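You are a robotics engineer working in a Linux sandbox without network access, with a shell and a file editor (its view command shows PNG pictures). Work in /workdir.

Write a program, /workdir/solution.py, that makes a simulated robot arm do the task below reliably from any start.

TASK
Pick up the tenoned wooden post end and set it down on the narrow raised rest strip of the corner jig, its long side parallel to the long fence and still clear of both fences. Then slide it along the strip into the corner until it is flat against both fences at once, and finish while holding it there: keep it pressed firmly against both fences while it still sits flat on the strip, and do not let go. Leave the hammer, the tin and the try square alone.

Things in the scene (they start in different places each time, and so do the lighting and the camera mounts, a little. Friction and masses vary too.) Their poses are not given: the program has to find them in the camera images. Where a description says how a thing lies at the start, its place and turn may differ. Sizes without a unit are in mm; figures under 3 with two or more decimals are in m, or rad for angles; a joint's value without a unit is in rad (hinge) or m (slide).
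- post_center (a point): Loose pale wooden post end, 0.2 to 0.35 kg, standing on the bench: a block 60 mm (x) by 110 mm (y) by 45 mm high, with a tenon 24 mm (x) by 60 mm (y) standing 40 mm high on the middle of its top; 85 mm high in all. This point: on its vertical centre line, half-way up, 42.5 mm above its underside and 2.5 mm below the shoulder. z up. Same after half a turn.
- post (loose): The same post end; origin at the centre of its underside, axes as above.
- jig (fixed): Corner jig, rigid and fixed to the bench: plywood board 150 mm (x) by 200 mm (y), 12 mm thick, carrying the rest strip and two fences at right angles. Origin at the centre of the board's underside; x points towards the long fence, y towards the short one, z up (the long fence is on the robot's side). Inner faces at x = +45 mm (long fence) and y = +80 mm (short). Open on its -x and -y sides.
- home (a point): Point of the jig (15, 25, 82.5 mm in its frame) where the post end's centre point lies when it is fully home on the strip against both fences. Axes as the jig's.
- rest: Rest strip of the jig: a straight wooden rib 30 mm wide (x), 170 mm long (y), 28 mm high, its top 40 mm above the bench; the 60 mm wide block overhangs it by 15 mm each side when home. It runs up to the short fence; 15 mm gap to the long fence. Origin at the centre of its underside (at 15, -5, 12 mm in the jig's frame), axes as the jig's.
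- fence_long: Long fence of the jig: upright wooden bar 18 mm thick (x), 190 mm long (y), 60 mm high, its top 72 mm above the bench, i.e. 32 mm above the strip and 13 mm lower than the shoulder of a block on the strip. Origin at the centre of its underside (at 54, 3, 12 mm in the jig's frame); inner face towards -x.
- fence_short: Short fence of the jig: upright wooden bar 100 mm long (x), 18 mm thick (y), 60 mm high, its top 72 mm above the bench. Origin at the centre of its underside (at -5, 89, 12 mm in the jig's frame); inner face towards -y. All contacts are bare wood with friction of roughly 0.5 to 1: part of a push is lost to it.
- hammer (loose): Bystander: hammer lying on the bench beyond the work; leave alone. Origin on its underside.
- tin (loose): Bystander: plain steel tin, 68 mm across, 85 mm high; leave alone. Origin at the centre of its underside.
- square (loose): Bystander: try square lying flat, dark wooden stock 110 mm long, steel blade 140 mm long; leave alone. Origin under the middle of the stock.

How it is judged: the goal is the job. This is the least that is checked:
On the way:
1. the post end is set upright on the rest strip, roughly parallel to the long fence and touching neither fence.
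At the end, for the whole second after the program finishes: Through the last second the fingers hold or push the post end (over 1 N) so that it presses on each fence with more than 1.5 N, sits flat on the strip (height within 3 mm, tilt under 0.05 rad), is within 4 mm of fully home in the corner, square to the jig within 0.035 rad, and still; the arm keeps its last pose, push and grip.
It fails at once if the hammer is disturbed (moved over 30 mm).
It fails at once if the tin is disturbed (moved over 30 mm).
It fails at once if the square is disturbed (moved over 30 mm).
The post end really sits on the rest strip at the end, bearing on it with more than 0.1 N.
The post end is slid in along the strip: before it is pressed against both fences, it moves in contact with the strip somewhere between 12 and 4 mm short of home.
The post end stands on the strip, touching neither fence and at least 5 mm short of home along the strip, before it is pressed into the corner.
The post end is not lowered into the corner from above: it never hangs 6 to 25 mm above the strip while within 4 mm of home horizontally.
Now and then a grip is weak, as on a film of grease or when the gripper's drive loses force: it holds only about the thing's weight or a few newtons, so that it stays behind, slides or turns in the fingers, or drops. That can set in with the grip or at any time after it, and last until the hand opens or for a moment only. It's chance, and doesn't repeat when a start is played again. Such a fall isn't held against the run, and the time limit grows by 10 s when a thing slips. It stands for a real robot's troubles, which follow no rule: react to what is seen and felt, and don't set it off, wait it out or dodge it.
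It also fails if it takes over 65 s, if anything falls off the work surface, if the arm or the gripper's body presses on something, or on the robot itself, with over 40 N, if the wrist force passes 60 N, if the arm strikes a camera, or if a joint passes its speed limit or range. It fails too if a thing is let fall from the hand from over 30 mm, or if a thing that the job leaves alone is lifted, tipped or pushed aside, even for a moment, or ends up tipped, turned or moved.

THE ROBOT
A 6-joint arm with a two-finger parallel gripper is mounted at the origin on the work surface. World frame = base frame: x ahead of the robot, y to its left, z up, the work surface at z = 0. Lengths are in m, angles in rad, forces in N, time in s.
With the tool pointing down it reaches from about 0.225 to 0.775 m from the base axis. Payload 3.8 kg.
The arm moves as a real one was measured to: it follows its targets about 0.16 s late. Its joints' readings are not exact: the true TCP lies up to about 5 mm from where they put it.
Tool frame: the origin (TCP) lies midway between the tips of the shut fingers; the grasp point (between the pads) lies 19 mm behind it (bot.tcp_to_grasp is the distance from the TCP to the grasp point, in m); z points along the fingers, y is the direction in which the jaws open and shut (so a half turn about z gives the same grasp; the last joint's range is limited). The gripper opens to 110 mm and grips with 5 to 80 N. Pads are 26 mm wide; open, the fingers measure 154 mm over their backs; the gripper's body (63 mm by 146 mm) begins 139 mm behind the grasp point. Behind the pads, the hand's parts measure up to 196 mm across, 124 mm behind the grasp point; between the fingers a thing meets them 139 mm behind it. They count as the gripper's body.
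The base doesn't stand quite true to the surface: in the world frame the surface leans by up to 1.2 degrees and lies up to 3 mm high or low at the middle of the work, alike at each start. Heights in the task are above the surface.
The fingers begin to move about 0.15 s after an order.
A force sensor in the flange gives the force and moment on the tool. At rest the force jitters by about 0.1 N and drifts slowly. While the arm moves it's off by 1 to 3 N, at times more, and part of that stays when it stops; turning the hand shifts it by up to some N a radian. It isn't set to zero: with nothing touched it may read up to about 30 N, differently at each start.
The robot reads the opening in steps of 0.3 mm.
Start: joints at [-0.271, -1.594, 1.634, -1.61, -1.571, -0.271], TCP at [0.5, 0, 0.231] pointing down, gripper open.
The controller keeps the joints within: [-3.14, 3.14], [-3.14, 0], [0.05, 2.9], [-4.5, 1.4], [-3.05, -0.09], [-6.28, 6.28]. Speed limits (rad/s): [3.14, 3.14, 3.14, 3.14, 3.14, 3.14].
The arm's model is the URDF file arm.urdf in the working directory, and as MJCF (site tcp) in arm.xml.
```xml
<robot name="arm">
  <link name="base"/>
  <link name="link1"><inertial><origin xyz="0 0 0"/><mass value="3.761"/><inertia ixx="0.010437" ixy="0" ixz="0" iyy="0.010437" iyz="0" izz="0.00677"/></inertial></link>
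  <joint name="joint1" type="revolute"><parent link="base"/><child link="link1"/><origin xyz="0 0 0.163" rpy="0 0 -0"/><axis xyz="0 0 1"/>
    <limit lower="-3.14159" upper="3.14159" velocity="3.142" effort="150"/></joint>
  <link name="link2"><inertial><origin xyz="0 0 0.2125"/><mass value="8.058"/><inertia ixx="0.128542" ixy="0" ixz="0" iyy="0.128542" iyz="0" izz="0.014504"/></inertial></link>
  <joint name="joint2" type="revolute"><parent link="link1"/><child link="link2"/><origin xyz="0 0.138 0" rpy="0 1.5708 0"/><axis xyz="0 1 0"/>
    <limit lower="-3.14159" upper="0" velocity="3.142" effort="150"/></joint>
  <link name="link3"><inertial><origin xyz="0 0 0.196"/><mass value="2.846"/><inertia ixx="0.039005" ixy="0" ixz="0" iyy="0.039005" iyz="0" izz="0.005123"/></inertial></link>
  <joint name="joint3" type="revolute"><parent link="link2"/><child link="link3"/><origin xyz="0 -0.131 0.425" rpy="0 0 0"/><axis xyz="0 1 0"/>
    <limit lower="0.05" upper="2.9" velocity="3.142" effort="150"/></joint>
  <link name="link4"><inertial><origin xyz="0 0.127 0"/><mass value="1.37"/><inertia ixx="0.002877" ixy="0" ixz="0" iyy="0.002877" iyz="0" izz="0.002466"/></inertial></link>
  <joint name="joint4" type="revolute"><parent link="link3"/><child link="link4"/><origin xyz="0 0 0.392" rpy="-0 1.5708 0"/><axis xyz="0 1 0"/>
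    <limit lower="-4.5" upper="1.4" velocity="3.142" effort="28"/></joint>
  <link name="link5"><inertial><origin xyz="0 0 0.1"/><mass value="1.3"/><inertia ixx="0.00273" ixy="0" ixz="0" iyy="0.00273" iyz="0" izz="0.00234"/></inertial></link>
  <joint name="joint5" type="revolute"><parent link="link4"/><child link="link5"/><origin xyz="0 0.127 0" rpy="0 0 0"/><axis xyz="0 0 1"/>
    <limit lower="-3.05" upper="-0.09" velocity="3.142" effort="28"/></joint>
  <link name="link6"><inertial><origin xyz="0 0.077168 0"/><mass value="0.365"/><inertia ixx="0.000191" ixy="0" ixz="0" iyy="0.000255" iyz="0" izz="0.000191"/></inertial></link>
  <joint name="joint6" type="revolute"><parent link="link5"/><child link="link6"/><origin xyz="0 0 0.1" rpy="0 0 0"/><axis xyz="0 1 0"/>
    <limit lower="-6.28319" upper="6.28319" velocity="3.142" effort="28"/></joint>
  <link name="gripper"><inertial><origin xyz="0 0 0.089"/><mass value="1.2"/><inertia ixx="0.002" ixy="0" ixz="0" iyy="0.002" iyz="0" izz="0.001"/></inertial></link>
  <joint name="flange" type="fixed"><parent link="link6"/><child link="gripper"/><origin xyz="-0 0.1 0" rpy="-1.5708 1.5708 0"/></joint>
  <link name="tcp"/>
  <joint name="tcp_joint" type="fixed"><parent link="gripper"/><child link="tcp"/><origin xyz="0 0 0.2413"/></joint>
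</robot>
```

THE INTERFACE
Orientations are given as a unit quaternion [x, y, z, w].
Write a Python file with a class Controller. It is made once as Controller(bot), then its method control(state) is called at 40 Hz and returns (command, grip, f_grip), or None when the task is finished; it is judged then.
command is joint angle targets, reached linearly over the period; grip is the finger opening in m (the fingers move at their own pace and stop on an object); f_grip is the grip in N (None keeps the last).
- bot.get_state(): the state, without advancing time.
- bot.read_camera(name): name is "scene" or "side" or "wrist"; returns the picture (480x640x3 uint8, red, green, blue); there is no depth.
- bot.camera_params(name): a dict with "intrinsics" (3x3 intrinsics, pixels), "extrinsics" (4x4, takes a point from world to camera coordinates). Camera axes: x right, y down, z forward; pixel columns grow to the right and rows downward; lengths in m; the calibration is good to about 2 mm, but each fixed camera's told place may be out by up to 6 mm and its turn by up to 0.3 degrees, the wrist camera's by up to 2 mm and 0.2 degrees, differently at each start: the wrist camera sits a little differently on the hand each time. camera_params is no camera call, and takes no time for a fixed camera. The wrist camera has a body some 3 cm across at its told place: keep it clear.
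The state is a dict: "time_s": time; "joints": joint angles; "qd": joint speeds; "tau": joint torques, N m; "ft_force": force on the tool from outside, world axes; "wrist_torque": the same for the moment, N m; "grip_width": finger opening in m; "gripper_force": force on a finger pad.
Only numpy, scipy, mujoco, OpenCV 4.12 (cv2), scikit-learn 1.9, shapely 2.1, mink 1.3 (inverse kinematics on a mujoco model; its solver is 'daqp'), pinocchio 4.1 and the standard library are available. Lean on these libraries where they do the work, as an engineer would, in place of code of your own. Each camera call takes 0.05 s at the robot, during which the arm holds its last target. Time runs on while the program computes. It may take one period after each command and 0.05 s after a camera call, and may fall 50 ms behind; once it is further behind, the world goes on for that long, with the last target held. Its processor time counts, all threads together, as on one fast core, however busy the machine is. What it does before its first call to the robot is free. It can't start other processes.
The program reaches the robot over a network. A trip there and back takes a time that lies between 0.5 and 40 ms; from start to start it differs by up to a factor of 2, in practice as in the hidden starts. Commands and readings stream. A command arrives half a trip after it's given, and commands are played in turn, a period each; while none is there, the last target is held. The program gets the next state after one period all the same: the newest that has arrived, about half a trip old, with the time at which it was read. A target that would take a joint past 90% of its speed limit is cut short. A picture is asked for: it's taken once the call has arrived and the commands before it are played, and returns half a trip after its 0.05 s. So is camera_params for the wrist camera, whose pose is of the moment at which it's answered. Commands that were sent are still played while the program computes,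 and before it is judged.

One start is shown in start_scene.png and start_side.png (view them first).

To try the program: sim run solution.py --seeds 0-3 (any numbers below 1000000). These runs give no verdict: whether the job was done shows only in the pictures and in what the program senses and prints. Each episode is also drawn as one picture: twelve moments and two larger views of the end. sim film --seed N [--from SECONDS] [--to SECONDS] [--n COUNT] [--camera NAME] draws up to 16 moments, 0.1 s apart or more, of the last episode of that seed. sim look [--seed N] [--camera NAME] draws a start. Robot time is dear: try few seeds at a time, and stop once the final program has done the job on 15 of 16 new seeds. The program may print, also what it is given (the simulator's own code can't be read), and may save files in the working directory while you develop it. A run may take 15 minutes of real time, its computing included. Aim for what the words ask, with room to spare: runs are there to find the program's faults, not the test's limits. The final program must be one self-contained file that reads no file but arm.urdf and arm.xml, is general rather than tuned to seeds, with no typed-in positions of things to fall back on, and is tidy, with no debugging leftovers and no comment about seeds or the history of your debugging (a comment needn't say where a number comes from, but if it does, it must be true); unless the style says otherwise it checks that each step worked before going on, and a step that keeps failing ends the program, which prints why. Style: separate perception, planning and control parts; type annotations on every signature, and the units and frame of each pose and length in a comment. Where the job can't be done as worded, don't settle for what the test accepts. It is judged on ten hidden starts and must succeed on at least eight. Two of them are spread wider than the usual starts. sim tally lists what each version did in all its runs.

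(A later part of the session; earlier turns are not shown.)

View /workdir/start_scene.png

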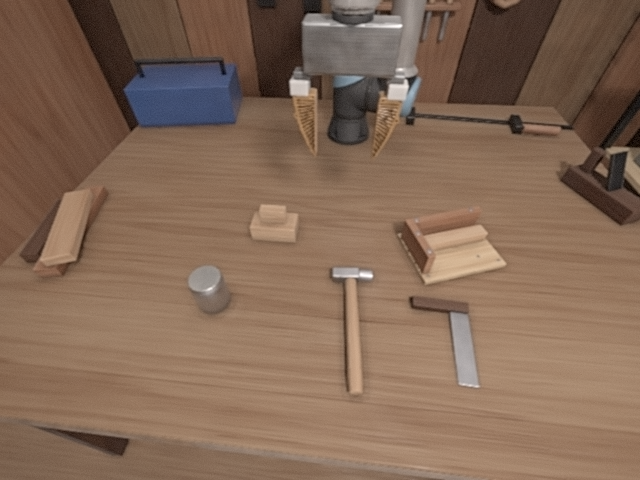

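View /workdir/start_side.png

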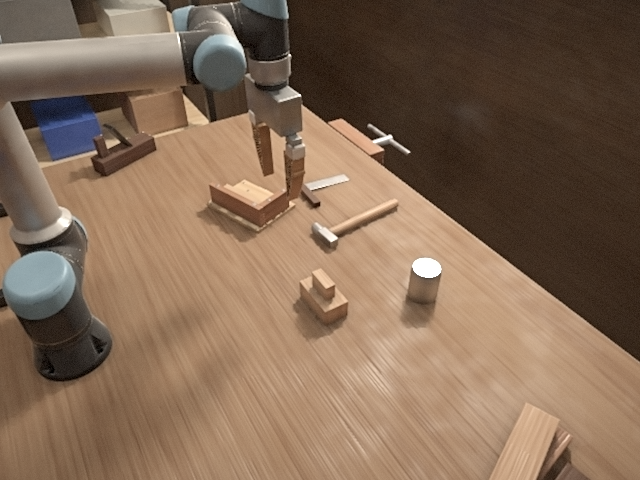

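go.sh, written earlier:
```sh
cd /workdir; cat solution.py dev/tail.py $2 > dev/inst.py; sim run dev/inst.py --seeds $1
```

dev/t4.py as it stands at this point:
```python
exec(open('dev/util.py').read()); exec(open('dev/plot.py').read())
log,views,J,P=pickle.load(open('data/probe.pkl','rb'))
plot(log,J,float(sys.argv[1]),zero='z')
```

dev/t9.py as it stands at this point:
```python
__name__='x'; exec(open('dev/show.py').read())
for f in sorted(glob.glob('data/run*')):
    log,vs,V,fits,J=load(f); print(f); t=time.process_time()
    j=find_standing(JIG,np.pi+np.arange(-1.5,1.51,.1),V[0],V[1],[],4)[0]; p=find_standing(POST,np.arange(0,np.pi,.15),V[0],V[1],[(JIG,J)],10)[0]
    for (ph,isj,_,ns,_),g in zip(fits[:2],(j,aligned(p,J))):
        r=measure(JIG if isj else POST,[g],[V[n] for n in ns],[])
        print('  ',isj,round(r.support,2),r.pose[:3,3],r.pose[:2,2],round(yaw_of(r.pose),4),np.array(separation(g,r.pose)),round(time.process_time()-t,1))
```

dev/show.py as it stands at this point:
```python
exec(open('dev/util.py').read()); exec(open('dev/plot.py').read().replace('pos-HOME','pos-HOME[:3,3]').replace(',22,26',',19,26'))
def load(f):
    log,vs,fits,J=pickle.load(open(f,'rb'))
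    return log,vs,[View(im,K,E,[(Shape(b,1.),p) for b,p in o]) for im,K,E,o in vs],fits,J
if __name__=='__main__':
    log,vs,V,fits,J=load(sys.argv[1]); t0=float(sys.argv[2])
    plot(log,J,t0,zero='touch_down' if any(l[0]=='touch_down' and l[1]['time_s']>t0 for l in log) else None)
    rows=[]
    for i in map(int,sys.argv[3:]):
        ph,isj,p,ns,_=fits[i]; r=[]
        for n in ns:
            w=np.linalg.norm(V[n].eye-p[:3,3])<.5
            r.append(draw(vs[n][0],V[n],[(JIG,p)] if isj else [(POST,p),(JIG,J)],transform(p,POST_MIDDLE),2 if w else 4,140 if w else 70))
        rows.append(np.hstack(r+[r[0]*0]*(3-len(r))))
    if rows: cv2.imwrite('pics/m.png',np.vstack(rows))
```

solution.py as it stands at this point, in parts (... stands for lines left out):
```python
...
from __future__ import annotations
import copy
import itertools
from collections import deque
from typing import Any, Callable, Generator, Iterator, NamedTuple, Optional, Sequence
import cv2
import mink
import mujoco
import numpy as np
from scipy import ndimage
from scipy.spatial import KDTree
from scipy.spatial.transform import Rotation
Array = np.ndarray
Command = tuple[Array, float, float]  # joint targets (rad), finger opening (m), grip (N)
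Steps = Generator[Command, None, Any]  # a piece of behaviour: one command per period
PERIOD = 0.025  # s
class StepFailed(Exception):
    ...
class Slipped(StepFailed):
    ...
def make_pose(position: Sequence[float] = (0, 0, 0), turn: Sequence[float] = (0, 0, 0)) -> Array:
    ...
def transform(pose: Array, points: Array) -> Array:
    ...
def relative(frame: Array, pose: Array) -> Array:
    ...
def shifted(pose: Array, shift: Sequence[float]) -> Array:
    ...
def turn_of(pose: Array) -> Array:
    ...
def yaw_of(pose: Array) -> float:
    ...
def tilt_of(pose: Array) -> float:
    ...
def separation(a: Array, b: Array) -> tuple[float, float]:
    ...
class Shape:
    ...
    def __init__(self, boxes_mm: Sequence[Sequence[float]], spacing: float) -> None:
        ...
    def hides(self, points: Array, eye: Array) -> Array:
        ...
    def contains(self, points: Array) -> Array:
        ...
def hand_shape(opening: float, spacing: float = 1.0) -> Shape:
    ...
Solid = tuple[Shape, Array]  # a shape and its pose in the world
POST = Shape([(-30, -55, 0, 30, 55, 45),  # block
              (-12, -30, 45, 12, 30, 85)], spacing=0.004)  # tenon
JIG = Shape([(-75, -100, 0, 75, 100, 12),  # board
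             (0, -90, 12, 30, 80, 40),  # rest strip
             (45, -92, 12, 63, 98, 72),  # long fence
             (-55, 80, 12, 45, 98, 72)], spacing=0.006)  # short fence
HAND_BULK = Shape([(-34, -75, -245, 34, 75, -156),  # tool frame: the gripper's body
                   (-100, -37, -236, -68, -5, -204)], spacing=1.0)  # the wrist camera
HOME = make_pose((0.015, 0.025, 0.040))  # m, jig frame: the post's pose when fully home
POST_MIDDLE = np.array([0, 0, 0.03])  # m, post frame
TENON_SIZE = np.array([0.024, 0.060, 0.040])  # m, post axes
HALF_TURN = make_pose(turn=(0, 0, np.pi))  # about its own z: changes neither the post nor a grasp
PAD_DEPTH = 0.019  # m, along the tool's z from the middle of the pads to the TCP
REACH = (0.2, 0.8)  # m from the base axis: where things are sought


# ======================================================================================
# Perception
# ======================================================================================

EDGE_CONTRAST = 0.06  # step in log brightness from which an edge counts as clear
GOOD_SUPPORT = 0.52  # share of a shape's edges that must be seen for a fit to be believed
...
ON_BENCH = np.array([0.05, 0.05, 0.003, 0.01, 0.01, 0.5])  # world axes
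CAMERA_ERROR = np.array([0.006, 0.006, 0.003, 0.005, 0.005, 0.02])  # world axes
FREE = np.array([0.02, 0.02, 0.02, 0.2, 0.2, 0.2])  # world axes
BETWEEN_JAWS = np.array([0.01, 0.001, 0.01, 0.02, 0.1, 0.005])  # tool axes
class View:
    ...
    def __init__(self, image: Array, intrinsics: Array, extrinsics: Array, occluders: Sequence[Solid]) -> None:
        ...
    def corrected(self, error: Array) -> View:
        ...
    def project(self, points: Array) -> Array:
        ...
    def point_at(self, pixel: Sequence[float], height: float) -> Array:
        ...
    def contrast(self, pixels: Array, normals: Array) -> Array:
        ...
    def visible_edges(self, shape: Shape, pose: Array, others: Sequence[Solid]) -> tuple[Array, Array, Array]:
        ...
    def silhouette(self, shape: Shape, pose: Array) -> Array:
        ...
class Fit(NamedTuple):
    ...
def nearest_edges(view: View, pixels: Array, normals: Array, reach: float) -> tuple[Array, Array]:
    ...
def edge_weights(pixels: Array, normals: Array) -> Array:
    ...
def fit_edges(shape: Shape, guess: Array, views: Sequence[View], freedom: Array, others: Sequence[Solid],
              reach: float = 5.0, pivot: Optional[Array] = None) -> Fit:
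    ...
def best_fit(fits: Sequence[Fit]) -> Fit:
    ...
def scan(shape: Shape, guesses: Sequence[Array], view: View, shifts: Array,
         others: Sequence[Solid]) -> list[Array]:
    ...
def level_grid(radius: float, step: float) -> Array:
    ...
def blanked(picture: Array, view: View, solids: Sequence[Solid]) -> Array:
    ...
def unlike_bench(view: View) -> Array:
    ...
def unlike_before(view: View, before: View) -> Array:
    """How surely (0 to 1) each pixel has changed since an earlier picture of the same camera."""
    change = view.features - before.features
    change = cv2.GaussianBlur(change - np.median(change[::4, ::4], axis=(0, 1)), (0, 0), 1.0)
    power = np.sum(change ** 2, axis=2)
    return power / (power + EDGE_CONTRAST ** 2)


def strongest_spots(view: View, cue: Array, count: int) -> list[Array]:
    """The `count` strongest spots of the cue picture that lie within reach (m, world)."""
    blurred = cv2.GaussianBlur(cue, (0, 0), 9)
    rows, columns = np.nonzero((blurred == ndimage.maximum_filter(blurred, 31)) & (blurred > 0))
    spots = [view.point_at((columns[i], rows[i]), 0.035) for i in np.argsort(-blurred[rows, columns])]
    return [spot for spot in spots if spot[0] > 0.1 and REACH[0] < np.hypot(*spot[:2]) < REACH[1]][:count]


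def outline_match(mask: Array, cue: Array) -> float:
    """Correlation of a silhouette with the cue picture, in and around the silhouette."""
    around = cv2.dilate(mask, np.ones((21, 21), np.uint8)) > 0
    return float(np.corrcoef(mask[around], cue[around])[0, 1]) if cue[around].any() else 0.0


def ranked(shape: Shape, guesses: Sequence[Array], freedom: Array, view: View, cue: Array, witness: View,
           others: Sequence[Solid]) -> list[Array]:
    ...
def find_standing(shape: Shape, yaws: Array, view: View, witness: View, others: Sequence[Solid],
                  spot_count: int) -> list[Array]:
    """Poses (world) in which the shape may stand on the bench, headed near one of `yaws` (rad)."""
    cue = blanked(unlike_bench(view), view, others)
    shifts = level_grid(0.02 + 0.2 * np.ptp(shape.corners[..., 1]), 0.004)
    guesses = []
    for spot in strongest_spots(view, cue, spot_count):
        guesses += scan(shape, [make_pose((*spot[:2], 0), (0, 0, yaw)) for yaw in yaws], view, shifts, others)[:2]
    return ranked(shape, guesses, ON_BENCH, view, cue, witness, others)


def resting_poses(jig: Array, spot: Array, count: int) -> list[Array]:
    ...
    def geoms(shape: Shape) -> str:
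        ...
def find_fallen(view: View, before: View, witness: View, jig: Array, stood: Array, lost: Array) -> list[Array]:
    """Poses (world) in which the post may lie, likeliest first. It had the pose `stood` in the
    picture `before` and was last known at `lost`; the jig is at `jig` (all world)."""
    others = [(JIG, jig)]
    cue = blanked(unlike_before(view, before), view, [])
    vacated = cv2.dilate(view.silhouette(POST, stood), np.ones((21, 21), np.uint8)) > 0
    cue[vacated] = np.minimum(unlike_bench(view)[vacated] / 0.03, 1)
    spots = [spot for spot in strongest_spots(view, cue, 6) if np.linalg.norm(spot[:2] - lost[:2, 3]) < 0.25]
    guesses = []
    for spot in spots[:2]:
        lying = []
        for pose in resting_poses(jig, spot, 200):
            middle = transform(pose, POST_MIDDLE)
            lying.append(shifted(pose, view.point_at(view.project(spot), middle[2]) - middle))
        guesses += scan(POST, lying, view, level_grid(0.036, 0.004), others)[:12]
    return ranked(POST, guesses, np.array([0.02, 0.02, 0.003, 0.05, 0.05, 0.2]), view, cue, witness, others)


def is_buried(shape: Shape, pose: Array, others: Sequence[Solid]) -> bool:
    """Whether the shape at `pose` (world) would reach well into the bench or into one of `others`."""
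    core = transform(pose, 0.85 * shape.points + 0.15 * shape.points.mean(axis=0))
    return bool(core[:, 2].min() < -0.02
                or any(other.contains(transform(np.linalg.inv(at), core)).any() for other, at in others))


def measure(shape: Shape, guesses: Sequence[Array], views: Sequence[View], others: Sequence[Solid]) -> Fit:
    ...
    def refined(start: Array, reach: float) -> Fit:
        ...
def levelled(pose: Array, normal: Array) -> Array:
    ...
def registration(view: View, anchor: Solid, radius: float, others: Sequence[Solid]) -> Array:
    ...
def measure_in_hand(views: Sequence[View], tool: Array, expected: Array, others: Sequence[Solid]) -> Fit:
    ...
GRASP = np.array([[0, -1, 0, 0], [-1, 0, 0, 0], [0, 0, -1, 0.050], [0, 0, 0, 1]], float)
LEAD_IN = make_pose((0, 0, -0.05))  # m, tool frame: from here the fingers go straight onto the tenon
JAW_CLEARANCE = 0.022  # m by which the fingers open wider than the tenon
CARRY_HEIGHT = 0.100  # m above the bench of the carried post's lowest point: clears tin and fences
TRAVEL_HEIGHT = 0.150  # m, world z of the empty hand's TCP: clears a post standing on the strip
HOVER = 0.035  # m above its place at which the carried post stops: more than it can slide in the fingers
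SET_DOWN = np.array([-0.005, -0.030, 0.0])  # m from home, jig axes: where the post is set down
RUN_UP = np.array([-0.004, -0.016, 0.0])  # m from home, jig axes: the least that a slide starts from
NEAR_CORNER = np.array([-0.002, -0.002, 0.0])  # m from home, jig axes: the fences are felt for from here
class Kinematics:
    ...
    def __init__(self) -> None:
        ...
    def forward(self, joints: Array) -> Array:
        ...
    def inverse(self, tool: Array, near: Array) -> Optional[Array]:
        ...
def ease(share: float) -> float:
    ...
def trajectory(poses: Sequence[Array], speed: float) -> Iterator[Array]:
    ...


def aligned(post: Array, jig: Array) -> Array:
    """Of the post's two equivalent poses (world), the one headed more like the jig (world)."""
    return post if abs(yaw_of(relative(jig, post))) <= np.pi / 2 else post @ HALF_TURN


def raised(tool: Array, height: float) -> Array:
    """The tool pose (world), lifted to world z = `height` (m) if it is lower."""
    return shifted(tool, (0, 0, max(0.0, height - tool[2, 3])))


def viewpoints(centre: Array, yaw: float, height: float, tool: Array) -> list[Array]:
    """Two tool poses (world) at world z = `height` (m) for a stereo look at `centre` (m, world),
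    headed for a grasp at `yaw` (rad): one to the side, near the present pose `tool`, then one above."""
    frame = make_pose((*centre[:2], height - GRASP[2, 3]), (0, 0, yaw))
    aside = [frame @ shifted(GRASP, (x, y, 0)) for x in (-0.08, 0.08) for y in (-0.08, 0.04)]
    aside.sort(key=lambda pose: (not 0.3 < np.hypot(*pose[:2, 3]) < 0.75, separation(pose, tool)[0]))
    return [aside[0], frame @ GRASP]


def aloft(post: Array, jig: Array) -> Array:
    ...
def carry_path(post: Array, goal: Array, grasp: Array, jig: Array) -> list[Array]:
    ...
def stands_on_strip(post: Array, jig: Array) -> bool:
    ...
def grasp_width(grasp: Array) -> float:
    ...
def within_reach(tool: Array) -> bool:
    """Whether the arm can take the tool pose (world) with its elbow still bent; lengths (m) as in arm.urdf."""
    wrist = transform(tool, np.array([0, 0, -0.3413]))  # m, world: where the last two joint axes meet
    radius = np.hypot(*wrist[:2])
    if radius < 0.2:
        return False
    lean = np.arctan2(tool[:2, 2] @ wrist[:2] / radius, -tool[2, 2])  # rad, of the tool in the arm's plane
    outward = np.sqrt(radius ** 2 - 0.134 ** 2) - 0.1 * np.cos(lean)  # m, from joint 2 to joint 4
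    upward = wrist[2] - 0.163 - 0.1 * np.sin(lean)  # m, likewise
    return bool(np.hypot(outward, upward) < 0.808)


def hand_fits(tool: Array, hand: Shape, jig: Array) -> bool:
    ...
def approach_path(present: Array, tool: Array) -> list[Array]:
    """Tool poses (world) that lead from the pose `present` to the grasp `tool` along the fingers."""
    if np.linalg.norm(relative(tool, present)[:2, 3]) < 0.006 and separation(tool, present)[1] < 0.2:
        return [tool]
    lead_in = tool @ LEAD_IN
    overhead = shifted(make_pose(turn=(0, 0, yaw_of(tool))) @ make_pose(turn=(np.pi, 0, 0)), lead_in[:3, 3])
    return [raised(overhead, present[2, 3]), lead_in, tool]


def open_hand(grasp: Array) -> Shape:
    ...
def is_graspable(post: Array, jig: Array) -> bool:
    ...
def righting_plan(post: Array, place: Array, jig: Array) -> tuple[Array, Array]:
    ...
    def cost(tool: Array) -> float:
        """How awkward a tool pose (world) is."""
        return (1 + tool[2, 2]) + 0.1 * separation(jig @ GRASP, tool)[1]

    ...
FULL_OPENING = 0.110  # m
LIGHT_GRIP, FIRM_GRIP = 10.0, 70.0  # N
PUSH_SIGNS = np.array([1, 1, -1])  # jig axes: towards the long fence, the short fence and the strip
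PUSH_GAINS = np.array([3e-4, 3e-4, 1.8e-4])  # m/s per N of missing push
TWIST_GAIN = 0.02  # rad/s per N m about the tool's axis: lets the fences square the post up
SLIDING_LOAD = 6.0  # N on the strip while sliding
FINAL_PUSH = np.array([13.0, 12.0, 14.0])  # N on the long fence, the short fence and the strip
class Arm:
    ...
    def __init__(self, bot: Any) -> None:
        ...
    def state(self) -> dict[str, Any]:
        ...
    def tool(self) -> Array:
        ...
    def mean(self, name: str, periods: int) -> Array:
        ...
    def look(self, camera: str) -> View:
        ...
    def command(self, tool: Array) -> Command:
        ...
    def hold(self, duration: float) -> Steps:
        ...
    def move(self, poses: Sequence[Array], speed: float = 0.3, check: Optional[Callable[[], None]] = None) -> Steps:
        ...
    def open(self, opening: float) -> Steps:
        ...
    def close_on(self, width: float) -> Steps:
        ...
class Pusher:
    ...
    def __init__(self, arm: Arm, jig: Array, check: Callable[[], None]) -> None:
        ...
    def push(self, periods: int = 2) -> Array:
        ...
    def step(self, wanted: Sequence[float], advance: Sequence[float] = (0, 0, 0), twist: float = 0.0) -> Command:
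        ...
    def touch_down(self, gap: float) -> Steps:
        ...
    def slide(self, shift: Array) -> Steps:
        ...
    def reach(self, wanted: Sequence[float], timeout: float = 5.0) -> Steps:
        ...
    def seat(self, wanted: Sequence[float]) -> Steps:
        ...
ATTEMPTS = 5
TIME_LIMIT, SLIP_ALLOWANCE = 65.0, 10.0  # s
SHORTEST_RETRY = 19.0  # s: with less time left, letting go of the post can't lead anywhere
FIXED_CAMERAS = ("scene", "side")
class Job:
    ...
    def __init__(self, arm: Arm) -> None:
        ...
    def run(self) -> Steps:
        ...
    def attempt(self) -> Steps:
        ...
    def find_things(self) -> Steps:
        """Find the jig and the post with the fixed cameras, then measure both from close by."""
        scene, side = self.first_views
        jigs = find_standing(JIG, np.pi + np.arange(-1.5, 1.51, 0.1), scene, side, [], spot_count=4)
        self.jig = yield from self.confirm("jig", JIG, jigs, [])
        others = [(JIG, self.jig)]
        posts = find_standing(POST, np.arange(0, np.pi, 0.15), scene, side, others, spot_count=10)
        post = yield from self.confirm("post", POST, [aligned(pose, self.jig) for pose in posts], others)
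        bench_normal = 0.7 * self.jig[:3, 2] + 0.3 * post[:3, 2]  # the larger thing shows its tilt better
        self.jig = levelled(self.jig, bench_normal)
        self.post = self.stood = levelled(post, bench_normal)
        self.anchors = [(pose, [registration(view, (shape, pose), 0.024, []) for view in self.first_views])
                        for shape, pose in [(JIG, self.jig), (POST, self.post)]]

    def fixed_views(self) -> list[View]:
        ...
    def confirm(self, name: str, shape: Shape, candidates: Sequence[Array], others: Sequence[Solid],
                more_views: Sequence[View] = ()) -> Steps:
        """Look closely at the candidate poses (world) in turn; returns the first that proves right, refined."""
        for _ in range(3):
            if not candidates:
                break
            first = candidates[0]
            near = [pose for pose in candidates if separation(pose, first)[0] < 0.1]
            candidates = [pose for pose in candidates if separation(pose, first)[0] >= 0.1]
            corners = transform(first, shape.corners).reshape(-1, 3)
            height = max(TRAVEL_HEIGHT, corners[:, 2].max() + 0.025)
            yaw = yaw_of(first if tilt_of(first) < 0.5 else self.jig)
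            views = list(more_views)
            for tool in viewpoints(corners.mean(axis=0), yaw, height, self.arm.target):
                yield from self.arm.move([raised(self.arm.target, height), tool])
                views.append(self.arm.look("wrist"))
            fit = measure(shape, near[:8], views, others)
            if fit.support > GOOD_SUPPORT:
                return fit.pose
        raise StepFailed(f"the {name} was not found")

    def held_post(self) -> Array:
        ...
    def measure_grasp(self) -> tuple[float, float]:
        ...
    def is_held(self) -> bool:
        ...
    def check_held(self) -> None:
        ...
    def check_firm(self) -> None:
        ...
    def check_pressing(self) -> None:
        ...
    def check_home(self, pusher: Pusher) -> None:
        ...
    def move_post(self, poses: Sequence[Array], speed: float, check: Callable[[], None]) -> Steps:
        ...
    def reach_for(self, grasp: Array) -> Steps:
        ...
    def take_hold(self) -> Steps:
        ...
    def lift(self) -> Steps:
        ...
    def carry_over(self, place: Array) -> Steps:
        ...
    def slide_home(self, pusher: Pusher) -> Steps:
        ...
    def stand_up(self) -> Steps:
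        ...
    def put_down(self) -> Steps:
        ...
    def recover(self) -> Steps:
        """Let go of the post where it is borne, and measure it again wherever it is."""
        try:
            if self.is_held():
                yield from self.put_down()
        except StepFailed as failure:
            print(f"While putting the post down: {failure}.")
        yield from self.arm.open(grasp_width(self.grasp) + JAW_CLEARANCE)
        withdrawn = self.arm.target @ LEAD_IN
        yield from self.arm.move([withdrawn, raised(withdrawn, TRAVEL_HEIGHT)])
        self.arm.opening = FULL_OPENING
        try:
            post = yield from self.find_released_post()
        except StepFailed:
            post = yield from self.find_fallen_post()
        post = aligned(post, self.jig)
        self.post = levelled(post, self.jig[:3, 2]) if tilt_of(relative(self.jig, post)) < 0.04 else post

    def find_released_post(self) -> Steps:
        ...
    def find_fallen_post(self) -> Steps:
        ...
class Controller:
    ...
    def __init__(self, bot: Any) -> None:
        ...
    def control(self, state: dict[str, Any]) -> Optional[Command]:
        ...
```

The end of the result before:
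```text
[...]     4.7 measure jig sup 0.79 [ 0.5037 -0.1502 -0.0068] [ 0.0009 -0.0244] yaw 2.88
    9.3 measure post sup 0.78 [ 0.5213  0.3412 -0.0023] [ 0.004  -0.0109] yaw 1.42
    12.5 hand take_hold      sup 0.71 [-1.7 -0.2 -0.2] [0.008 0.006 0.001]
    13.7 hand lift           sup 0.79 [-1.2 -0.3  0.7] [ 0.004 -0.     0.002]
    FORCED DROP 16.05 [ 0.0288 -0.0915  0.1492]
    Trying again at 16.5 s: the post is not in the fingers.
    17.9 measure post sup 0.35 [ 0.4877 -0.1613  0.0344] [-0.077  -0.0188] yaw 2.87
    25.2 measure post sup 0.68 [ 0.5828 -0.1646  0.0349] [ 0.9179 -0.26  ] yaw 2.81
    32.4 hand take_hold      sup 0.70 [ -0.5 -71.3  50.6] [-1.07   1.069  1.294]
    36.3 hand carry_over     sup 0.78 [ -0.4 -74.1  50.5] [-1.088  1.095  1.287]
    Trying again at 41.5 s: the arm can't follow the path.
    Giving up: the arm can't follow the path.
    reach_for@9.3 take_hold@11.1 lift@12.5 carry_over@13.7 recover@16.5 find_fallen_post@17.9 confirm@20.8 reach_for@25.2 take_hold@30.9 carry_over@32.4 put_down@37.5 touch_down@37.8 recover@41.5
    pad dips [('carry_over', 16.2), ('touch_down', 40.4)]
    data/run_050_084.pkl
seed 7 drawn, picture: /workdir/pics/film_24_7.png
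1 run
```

```bash
cd /workdir; sim film --seed 7 --from 30 --to 43 --n 12 --camera scene; python3 - <<'E'
exec(open('dev/util.py').read())
log=pickle.load(open('data/run_050_084.pkl','rb'))[0]
for l in log[-200::12]+log[-3:]: print(l[0],round(l[1]['time_s'],2),l[1]['joints'],l[3][:3,3],l[1]['ft_force'],l[1]['grip_width'])
E
```

```text
picture: /workdir/pics/part_1_7.png
carry_over 37.03 [ 0.6476 -0.6003  0.7166 -0.8137 -2.2091  2.6719] [0.5157 0.3031 0.1049] [ 0.2435 -5.1546 -0.4584] 0.057478999999999995
carry_over 37.33 [ 0.6487 -0.5866  0.6937 -0.789  -2.2112  2.6819] [0.5158 0.3033 0.1062] [ 0.5394 -5.0496 -1.0123] 0.057478999999999995
put_down 37.63 [ 0.6488 -0.5862  0.6929 -0.788  -2.2113  2.6822] [0.5158 0.3033 0.1063] [ 0.4897 -5.0168 -1.1647] 0.057478999999999995
touch_down 37.93 [ 0.6488 -0.5856  0.6954 -0.7913 -2.2113  2.6823] [0.5158 0.3033 0.1049] [ 0.235  -4.8175 -0.7839] 0.057478999999999995
touch_down 38.23 [ 0.649  -0.5815  0.709  -0.8087 -2.2111  2.6824] [0.5158 0.3035 0.0966] [-0.2763 -4.0802 -0.2171] 0.057478999999999995
touch_down 38.53 [ 0.6492 -0.5767  0.7228 -0.8273 -2.211   2.6825] [0.5157 0.3037 0.0876] [ 0.0831 -4.5941 -0.6051] 0.057478999999999995
touch_down 38.83 [ 0.6493 -0.5729  0.7322 -0.8403 -2.2109  2.6826] [0.5157 0.3038 0.0811] [ 0.4424 -4.6582  0.0209] 0.057478999999999995
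touch_down 39.13 [ 0.6493 -0.5715  0.7354 -0.845  -2.2108  2.6826] [0.5157 0.3038 0.0789] [ 0.5578 -4.2908 -0.4665] 0.057478999999999995
touch_down 39.43 [ 0.6494 -0.5706  0.7375 -0.848  -2.2108  2.6826] [0.5157 0.3039 0.0773] [ 0.2187 -4.7735 -0.4927] 0.057478999999999995
touch_down 39.73 [ 0.6494 -0.5696  0.7396 -0.851  -2.2108  2.6826] [0.5157 0.3039 0.0758] [-0.0186 -4.877  -0.0587] 0.057478999999999995
touch_down 40.03 [ 0.6494 -0.5686  0.7416 -0.854  -2.2108  2.6826] [0.5157 0.3039 0.0743] [-0.3177 -4.8576 -0.0134] 0.057478999999999995
touch_down 40.33 [ 0.6495 -0.5681  0.7432 -0.856  -2.211   2.6827] [0.5157 0.3039 0.0734] [-0.4058 -4.4728  3.2229] 0.057478999999999995
touch_down 40.63 [ 0.6495 -0.5681  0.743  -0.856  -2.211   2.6826] [0.5158 0.3039 0.0734] [ 0.2151 -4.4694  1.8031] 0.081575
touch_down 40.93 [ 0.6515 -0.5613  0.7261 -0.8443 -2.2093  2.6843] [0.5161 0.3063 0.0749] [ 0.3633 -5.8488  0.7913] 0.082077
touch_down 41.23 [ 0.6766 -0.4558  0.4709 -0.6841 -2.1899  2.7035] [0.5216 0.3367 0.0933] [ 0.8344 -4.7439  2.2578] 0.082077
recover 41.53 [ 0.6848 -0.3789  0.227  -0.5131 -2.1834  2.7097] [0.5229 0.3467 0.1285] [-1.1212 -4.7168  1.0958] 0.082077
recover 41.83 [ 0.685  -0.3392  0.1041 -0.4302 -2.1832  2.7099] [0.5226 0.3466 0.1446] [ 0.2055 -5.069   0.6872] 0.082077
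recover 41.96 [ 0.685  -0.3381  0.1009 -0.4279 -2.1832  2.7099] [0.5225 0.3466 0.145 ] [ 0.2452 -4.9926  0.5052] 0.082077
recover 41.98 [ 0.685  -0.338   0.1006 -0.4277 -2.1832  2.7099] [0.5225 0.3466 0.1451] [ 0.2295 -5.0452  0.268 ] 0.082077
recover 42.01 [ 0.685  -0.3379  0.1004 -0.4276 -2.1832  2.7099] [0.5225 0.3466 0.1451] [ 0.1929 -4.9078  0.1859] 0.082077
```

```bash
cd /workdir; python3 - <<'E'
exec(open('dev/ed.py').read())
rep('''    lead_in = tool @ LEAD_IN
    overhead = shifted(make_pose(turn=(0, 0, yaw_of(tool))) @ make_pose(turn=(np.pi, 0, 0)), lead_in[:3, 3])
    return [raised(overhead, present[2, 3]), lead_in, tool]
''','''    return [overhead(tool @ LEAD_IN, present[2, 3]), tool @ LEAD_IN, tool]
''')
between("def raised","def viewpoints",'''def overhead(tool: Array, height: float) -> Array:
    """The tool pose (world) made to point straight down, and lifted to world z = `height` (m) if it is lower."""
    straightening, _ = Rotation.align_vectors(-tool[2, :3], (0, 0, 1))
    return shifted(tool @ make_pose(turn=straightening.as_rotvec()), (0, 0, max(0.0, height - tool[2, 3])))


''')
rep("raised(self.arm.target, height)","overhead(self.arm.target, height)"); rep("raised(withdrawn","overhead(withdrawn")
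rep("np.array([0, 0, -0.3413]))  # m, world: where the last two joint axes meet","WRIST)  # m, world")
rep("PAD_DEPTH = ","WRIST = np.array([0, 0, -0.3413])  # m, tool frame: where the last two joint axes meet\nPAD_DEPTH = ")
rep("        return (1 + tool[2, 2]) + 0.1 * separation(jig @ GRASP, tool)[1]\n","        stretch = abs(np.hypot(*transform(tool, WRIST)[:2]) - 0.55)  # m from the middle of the reach\n        return (1 + tool[2, 2]) + 0.1 * separation(jig @ GRASP, tool)[1] + 0.5 * stretch\n")
save()
E
sh dev/go.sh 7 dev/drop.py; python3 - <<'E'
exec(open('dev/util.py').read())
for f in glob.glob('data/run*'):
    log=pickle.load(open(f,'rb'))[0]; q=np.abs([l[1]['qd'] for l in log]); i=q.max(1).argmax(); print(f,log[i][0],log[i][1]['time_s'],q[i].round(2), np.ptp([l[1]['joints'] for l in log],axis=0)[5])
E
```

```text
seed 7: ran (34.54 s, 6.87 s of it while the program computed)
  peaks (forces smoothed over 0.04 s; joint_speed as a share of its limit): {'wrist_N': 3.84, 'joint_speed': 0.72}
  printed:
    4.7 measure jig sup 0.79 [ 0.5037 -0.1503 -0.0067] [ 0.0013 -0.025 ] yaw 2.88
    9.3 measure post sup 0.78 [ 0.5212  0.3411 -0.0023] [ 0.0055 -0.0104] yaw 1.42
    12.4 hand take_hold      sup 0.70 [-1.6 -0.2 -0.1] [0.009 0.005 0.001]
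    13.7 hand lift           sup 0.78 [-1.1 -0.5  0.8] [ 0.001 -0.002  0.002]
    FORCED DROP 16.025 [ 0.0288 -0.0915  0.149 ]
    Trying again at 16.5 s: the post is not in the fingers.
    18.1 measure post sup 0.39 [ 0.4876 -0.1618  0.033 ] [-0.0776 -0.0124] yaw 2.87
    26.0 measure post sup 0.21 [ 0.6173 -0.147   0.0546] [-0.526  -0.8501] yaw 2.60
    29.6 measure post sup 0.40 [ 0.6824 -0.011   0.0366] [0.3656 0.9108] yaw -2.13
    32.9 measure post sup 0.32 [0.6455 0.0411 0.066 ] [ 0.7938 -0.3002] yaw -1.96
    Giving up: the post was not found.
    reach_for@9.3 take_hold@11.0 lift@12.4 carry_over@13.7 recover@16.5 find_fallen_post@18.1 confirm@20.9
    pad dips [('carry_over', 16.2)]
    data/run_050_084.pkl
seed 7 drawn, picture: /workdir/pics/film_25_7.png
1 run
data/run_042_128.pkl confirm 2.3417 [0.35 0.02 0.16 0.18 0.   2.01] 2.586036
data/run_060_110.pkl confirm 2.3583 [0.11 0.05 0.15 0.2  0.   1.7 ] 1.940016
data/run_050_084.pkl confirm 6.9167 [0.83 0.31 0.34 0.03 0.   2.26] 3.936852
data/run_047_077.pkl confirm 6.9333 [0.96 0.03 0.03 0.   0.   1.91] 3.464568
data/run_054_068.pkl confirm 6.5 [0.75 0.02 0.03 0.   0.   1.5 ] 2.6631
data/run_044_072.pkl confirm 6.4667 [0.92 0.16 0.16 0.01 0.   1.15] 1.94532
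```

```bash
cd /workdir; cp data/run_050_084.pkl data/drop/; cat > dev/t11.py <<'E'
__name__='x'; exec(open('dev/show.py').read()); import solution as S
rows=[]
ss=S.strongest_spots
def sp(v,cue,c):
    global CUE; CUE=cue; r=ss(v,cue,c); print(np.array(r)[:,:2].ravel()); return r
S.strongest_spots=sp
for f in sorted(glob.glob('data/drop/*')):
    log,vs,V,fits,J=load(f); print(f)
    err=[registration(v,(JIG,J),.024,[]) for v in V[:2]]; print([ (e@J-J)[:3,3] for e in err])
    ns=fits[5][3][-2:]; fx=[V[ns[0]-2].corrected(err[0]),V[ns[0]-1].corrected(err[1])]; t=time.process_time()
    c=find_fallen(fx[0],V[0],fx[1],J,fits[1][2],fits[4][4][0]); print(time.process_time()-t)
    for p in c[:3]: print('  ',p[:3,3],p[:3,2])
    rows.append(np.hstack([draw(vs[ns[0]-2+k][0],fx[k],[(POST,c[0]),(JIG,J)],c[0][:3,3],2,120) for k in (0,1)]+[cv2.cvtColor((CUE*255).astype(np.uint8),8)]))
cv2.imwrite('pics/m.png',np.vstack(rows))
E
OMP_NUM_THREADS=1 python3 dev/t11.py
```

View /workdir/pics/m.png

```text
data/drop/run_047_077.pkl
[array([-0.0027, -0.0086,  0.0016]), array([0.0017, 0.0029, 0.002 ])]
[ 0.617  -0.256   0.3242  0.6777  0.4174  0.3116  0.5332  0.2719  0.7699 -0.1805  0.6698  0.0206]
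0.7655172460000002
   [ 0.557  -0.2567  0.0201] [ 0.9781 -0.2045 -0.0383]
   [ 0.5935 -0.2864  0.061 ] [ 0.7395  0.4226 -0.524 ]
   [ 0.566  -0.2408  0.0295] [ 0.8356 -0.4921 -0.2442]
data/drop/run_050_084.pkl
[array([-0.0059, -0.0035,  0.001 ]), array([-0.0017,  0.0036,  0.0003])]
[ 0.6199 -0.152   0.2536  0.7426  0.5837  0.3041  0.4552  0.3617  0.4772 -0.6255  0.6499  0.0128]
1.527482713
   [ 0.5398 -0.1596  0.0236] [ 0.9897 -0.1417 -0.0224]
   [ 0.5458 -0.162   0.0393] [ 0.9082 -0.031  -0.4175]
   [ 0.5507 -0.138   0.0401] [ 0.8339 -0.339  -0.4355]
data/drop/run_060_110.pkl
[array([ 0.0002, -0.0047,  0.001 ]), array([0.005, 0.004, 0.002])]
[ 0.6702 -0.0371  0.7427 -0.1808  0.2272  0.7655  0.5587  0.1587  0.388   0.1444  0.2098  0.1478]
1.5452274890000002
   [ 0.6323 -0.0621 -0.0021] [-0.0291 -0.0299  0.9991]
   [ 0.6663 -0.0548  0.0271] [-0.9687 -0.2328  0.0864]
   [ 0.6959 -0.0475  0.0255] [-0.9502 -0.2309  0.2094]
data/drop/run_067_117.pkl
[array([-0.0051,  0.0002,  0.0045]), array([ 0.0021,  0.0014, -0.0007])]
[ 0.6517 -0.1942  0.2315  0.7592  0.4889 -0.2617  0.5613  0.3488  0.7833 -0.0149  0.6297 -0.4705]
1.5131211279999999
   [ 0.763  -0.0369  0.0637] [ 0.8226  0.2693 -0.5007]
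   [ 0.7295 -0.0482  0.0631] [ 0.8558 -0.0719 -0.5123]
   [ 0.7466 -0.0309 -0.0066] [ 0.0188 -0.0131  0.9997]
```

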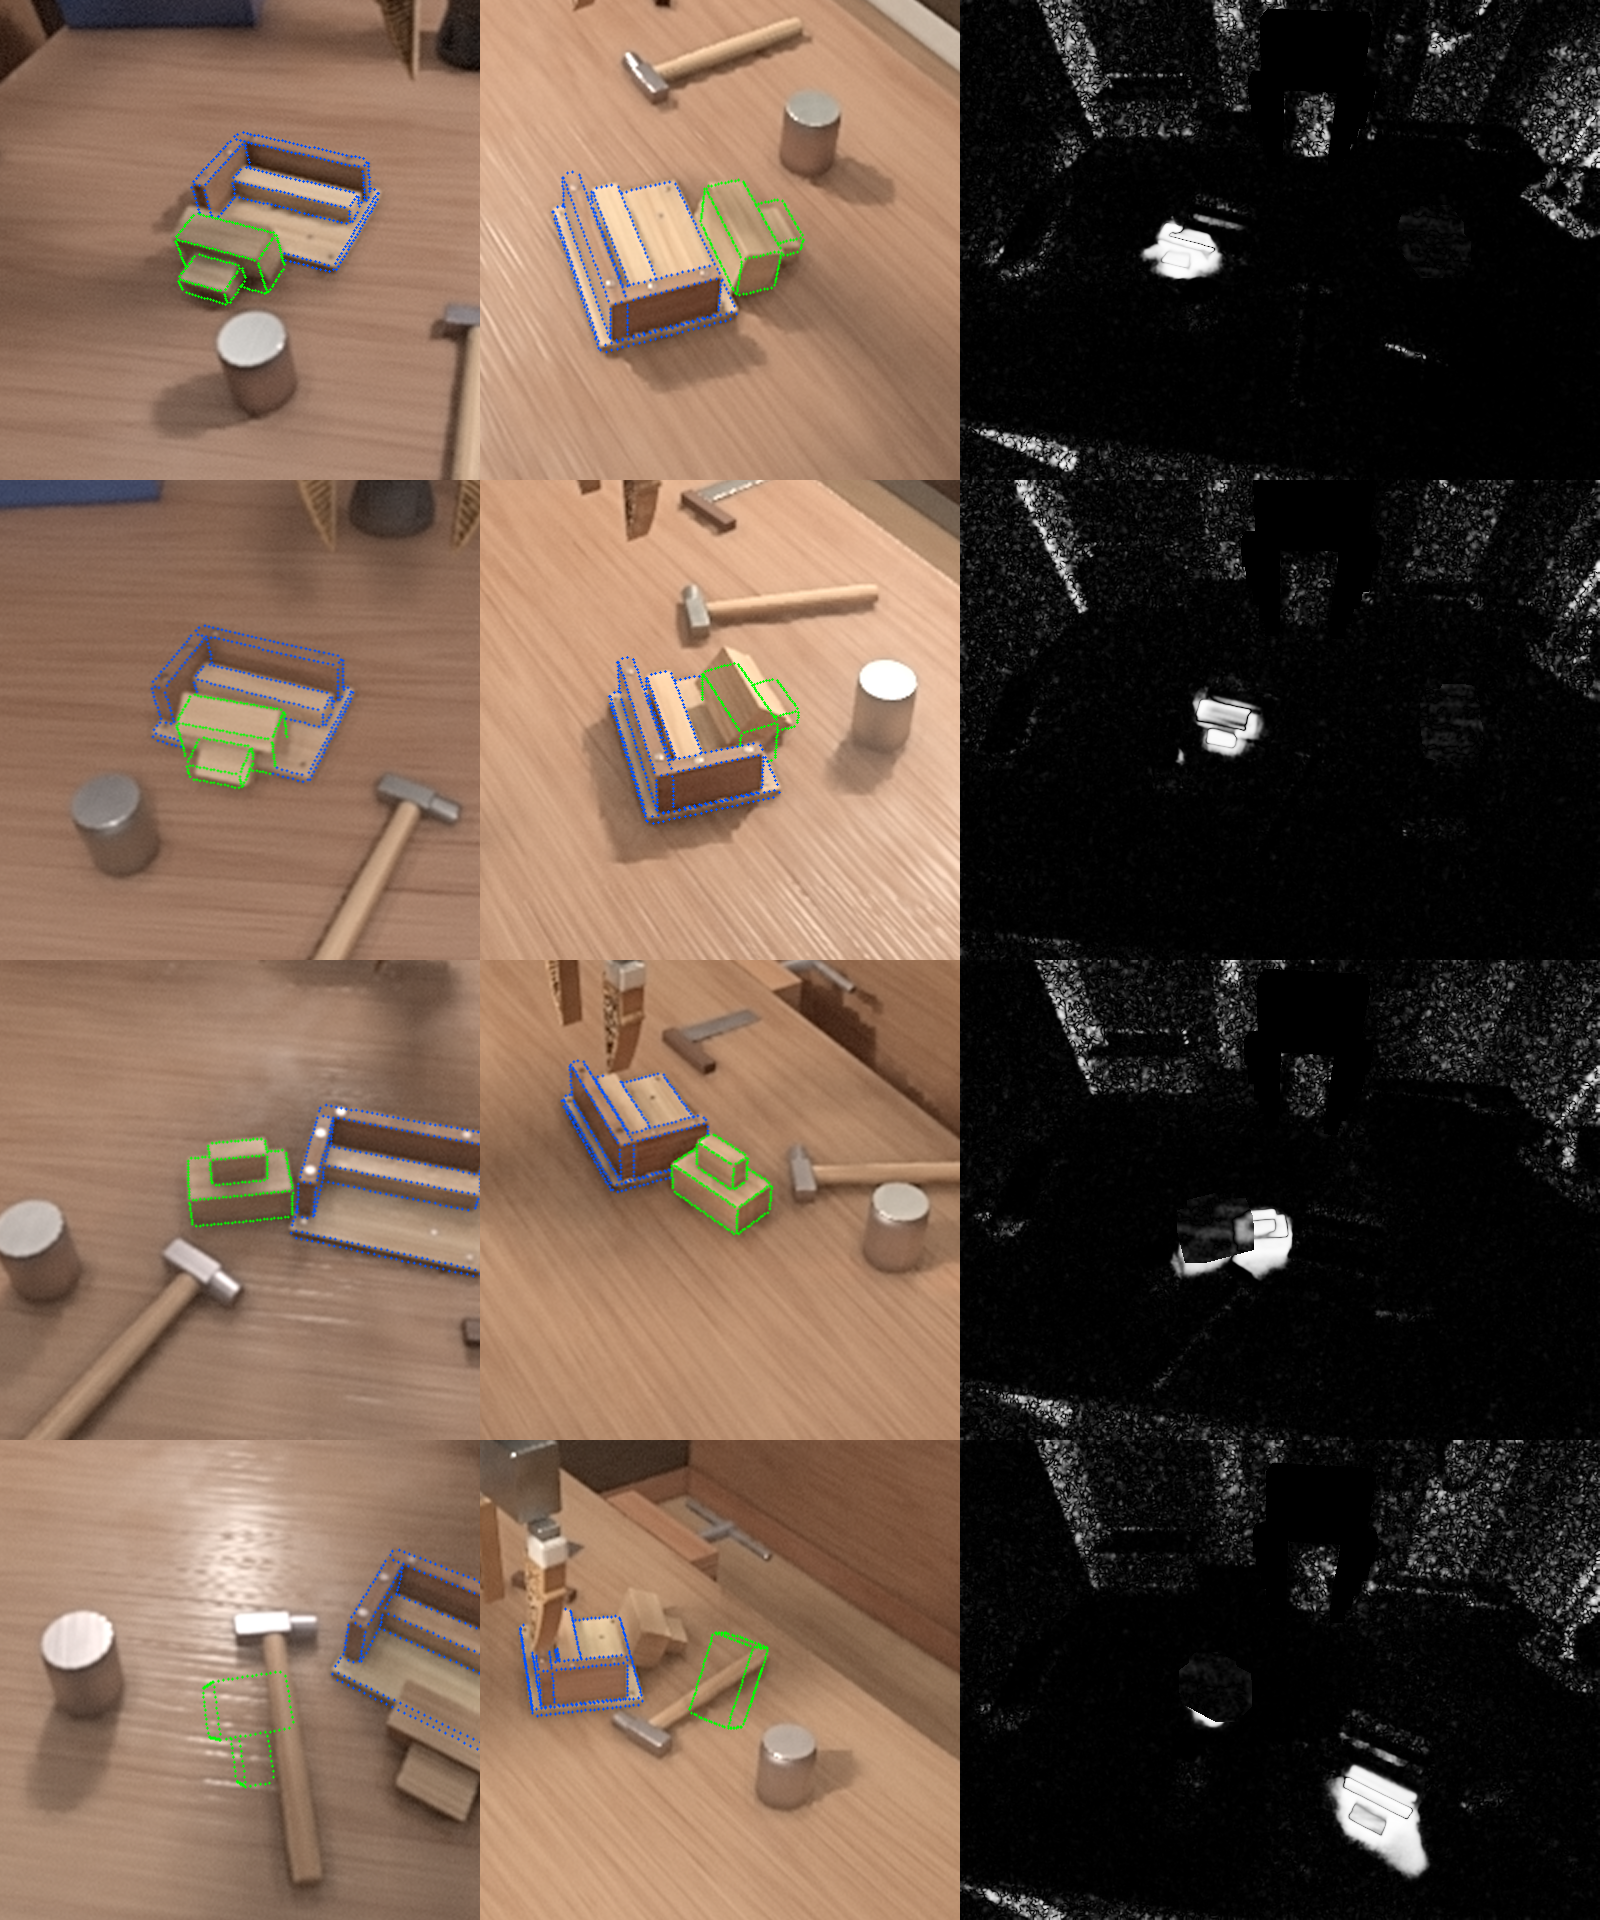

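```bash
cd /workdir; python3 - <<'E'
exec(open('dev/ed.py').read())
rep("REACH = (0.2, 0.8)  # m from the base axis: where things are sought\n","")
rep('''cue: Array, count: int) -> list[Array]:
    """The `count` strongest spots of the cue picture that lie within reach (m, world)."""''','''cue: Array) -> list[Array]:
    """The places (m, world) just above the bench at which the cue picture peaks, strongest first."""''')
between("    spots = [view.point_at((columns","def outline_match","    return [view.point_at((columns[i], rows[i]), 0.035) for i in np.argsort(-blurred[rows, columns])]\n\n\n")
rep("    for spot in strongest_spots(view, cue, spot_count):","    in_reach = [spot for spot in strongest_spots(view, cue) if spot[0] > 0.1 and 0.2 < np.hypot(*spot[:2]) < 0.82]\n    for spot in in_reach[:spot_count]:")
rep("strongest_spots(view, cue, 6)","strongest_spots(view, cue)")
between("        guesses += scan(POST, lying","def is_buried",'''        ray = (spot - view.eye) / np.linalg.norm(spot - view.eye)
        depths = np.arange(-0.05, 0.05, 0.002)[:, None] * ray  # m, world: shifts that only the witness sees
        for pose in scan(POST, lying, view, level_grid(0.036, 0.004), [])[:14]:
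            pose = fit_edges(POST, pose, [view], FREE, []).pose
            guesses += [fit_edges(POST, start, [view, witness], FREE, []).pose
                        for start in scan(POST, [pose], witness, depths, [])]
    possible = [pose for pose in guesses if not is_buried(POST, pose, others)]
    return ranked(POST, possible, CAMERA_ERROR, view, cue, witness, others)


''')
rep("spot_count=4","spot_count=5")
save()
E
sed -i 's/def sp(v,cue,c)/def sp(v,cue)/; s/r=ss(v,cue,c); print([^;]*;/r=ss(v,cue);/' dev/t11.py; OMP_NUM_THREADS=1 python3 dev/t11.py && sh dev/go.sh 7 dev/drop.py
```

```text
data/drop/run_047_077.pkl
[array([-0.0027, -0.0086,  0.0016]), array([0.0017, 0.0029, 0.002 ])]
2.0271519590000002
   [ 0.551  -0.2604  0.0328] [ 0.9429 -0.1837 -0.2779]
   [ 0.592  -0.2694  0.0198] [-0.9307  0.185   0.3154]
   [ 0.5609 -0.2488  0.0264] [ 0.8099 -0.4701 -0.3508]
data/drop/run_050_084.pkl
[array([-0.0059, -0.0035,  0.001 ]), array([-0.0017,  0.0036,  0.0003])]
1.846338721
   [ 0.5486 -0.1531  0.0572] [ 0.7674 -0.1678 -0.6188]
   [ 0.6586  0.0121 -0.0247] [-0.004  -0.0069  1.    ]
   [0.6067 0.0427 0.0432] [ 0.8654 -0.1816 -0.4671]
data/drop/run_060_110.pkl
[array([ 0.0002, -0.0047,  0.001 ]), array([0.005, 0.004, 0.002])]
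2.2120951929999997
   [ 0.6341 -0.0617 -0.0014] [-0.0481 -0.0338  0.9983]
   [ 0.654  -0.0566  0.0113] [-0.9601 -0.2419  0.1403]
   [ 0.6795 -0.0515  0.0039] [-0.9407 -0.2151  0.2622]
data/drop/run_067_117.pkl
[array([-0.0051,  0.0002,  0.0045]), array([ 0.0021,  0.0014, -0.0007])]
1.9807081559999986
   [0.7539 0.1679 0.0376] [ 0.8629 -0.3716 -0.3424]
   [0.8032 0.1304 0.0891] [ 0.7346  0.3953 -0.5515]
   [0.8126 0.1653 0.0734] [ 0.8423 -0.0266 -0.5384]
seed 7: stopped at 65.00 s: out of time (65.0 s, 7.7 s of it while the program computed)
  peaks (forces smoothed over 0.04 s; joint_speed as a share of its limit): {'wrist_N': 14.43, 'joint_speed': 0.72}
  printed:
    5.0 measure jig sup 0.80 [ 0.5037 -0.1502 -0.0068] [ 0.0009 -0.0246] yaw 2.88
    9.5 measure post sup 0.79 [ 0.5211  0.3411 -0.0023] [ 0.0069 -0.0104] yaw 1.42
    12.6 hand take_hold      sup 0.69 [-1.7 -0.4 -0.2] [0.006 0.006 0.001]
    13.8 hand lift           sup 0.78 [-1.2 -0.5  0.8] [ 0.002 -0.     0.002]
    FORCED DROP 16.1917 [ 0.0288 -0.0912  0.1491]
    Trying again at 16.7 s: the post is not in the fingers.
    18.3 measure post sup 0.36 [ 0.4878 -0.16    0.0343] [-0.079  -0.0192] yaw 2.87
    26.8 measure post sup 0.71 [ 0.5812 -0.1757  0.0343] [ 0.9199 -0.2655] yaw 2.80
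    32.9 hand take_hold      sup 0.68 [ -0.4 -71.3  50.4] [-1.065  1.062  1.297]
    36.8 hand carry_over     sup 0.86 [ -0.  -73.2  49.7] [-1.074  1.067  1.291]
    43.3 measure post sup 0.73 [ 0.5215  0.3433 -0.0031] [ 0.0051 -0.0242] yaw 2.47
    47.1 measure post sup 0.74 [ 0.5234  0.3414 -0.0018] [-0.0016 -0.0146] yaw 2.47
    50.3 hand take_hold      sup 0.70 [-1.3 -0.1  0. ] [-0.005  0.004  0.001]
    51.5 hand lift           sup 0.71 [-1.1  0.2  0.3] [-0.001 -0.001  0.001]
    55.1 hand carry_over     sup 0.73 [-1.4  0.   0.6] [0.007 0.005 0.003] home [ -5.1 -30.2  35.1] [0.008 0.005 0.002]
    58.7 hand reach          sup 0.76 [-1.1  0.2  0.3] [0.007 0.002 0.005] home [ -4.7 -29.8  -0.3] [ 0.001 -0.002  0.001]
seed 7 drawn, picture: /workdir/pics/film_26_7.png
1 run
```

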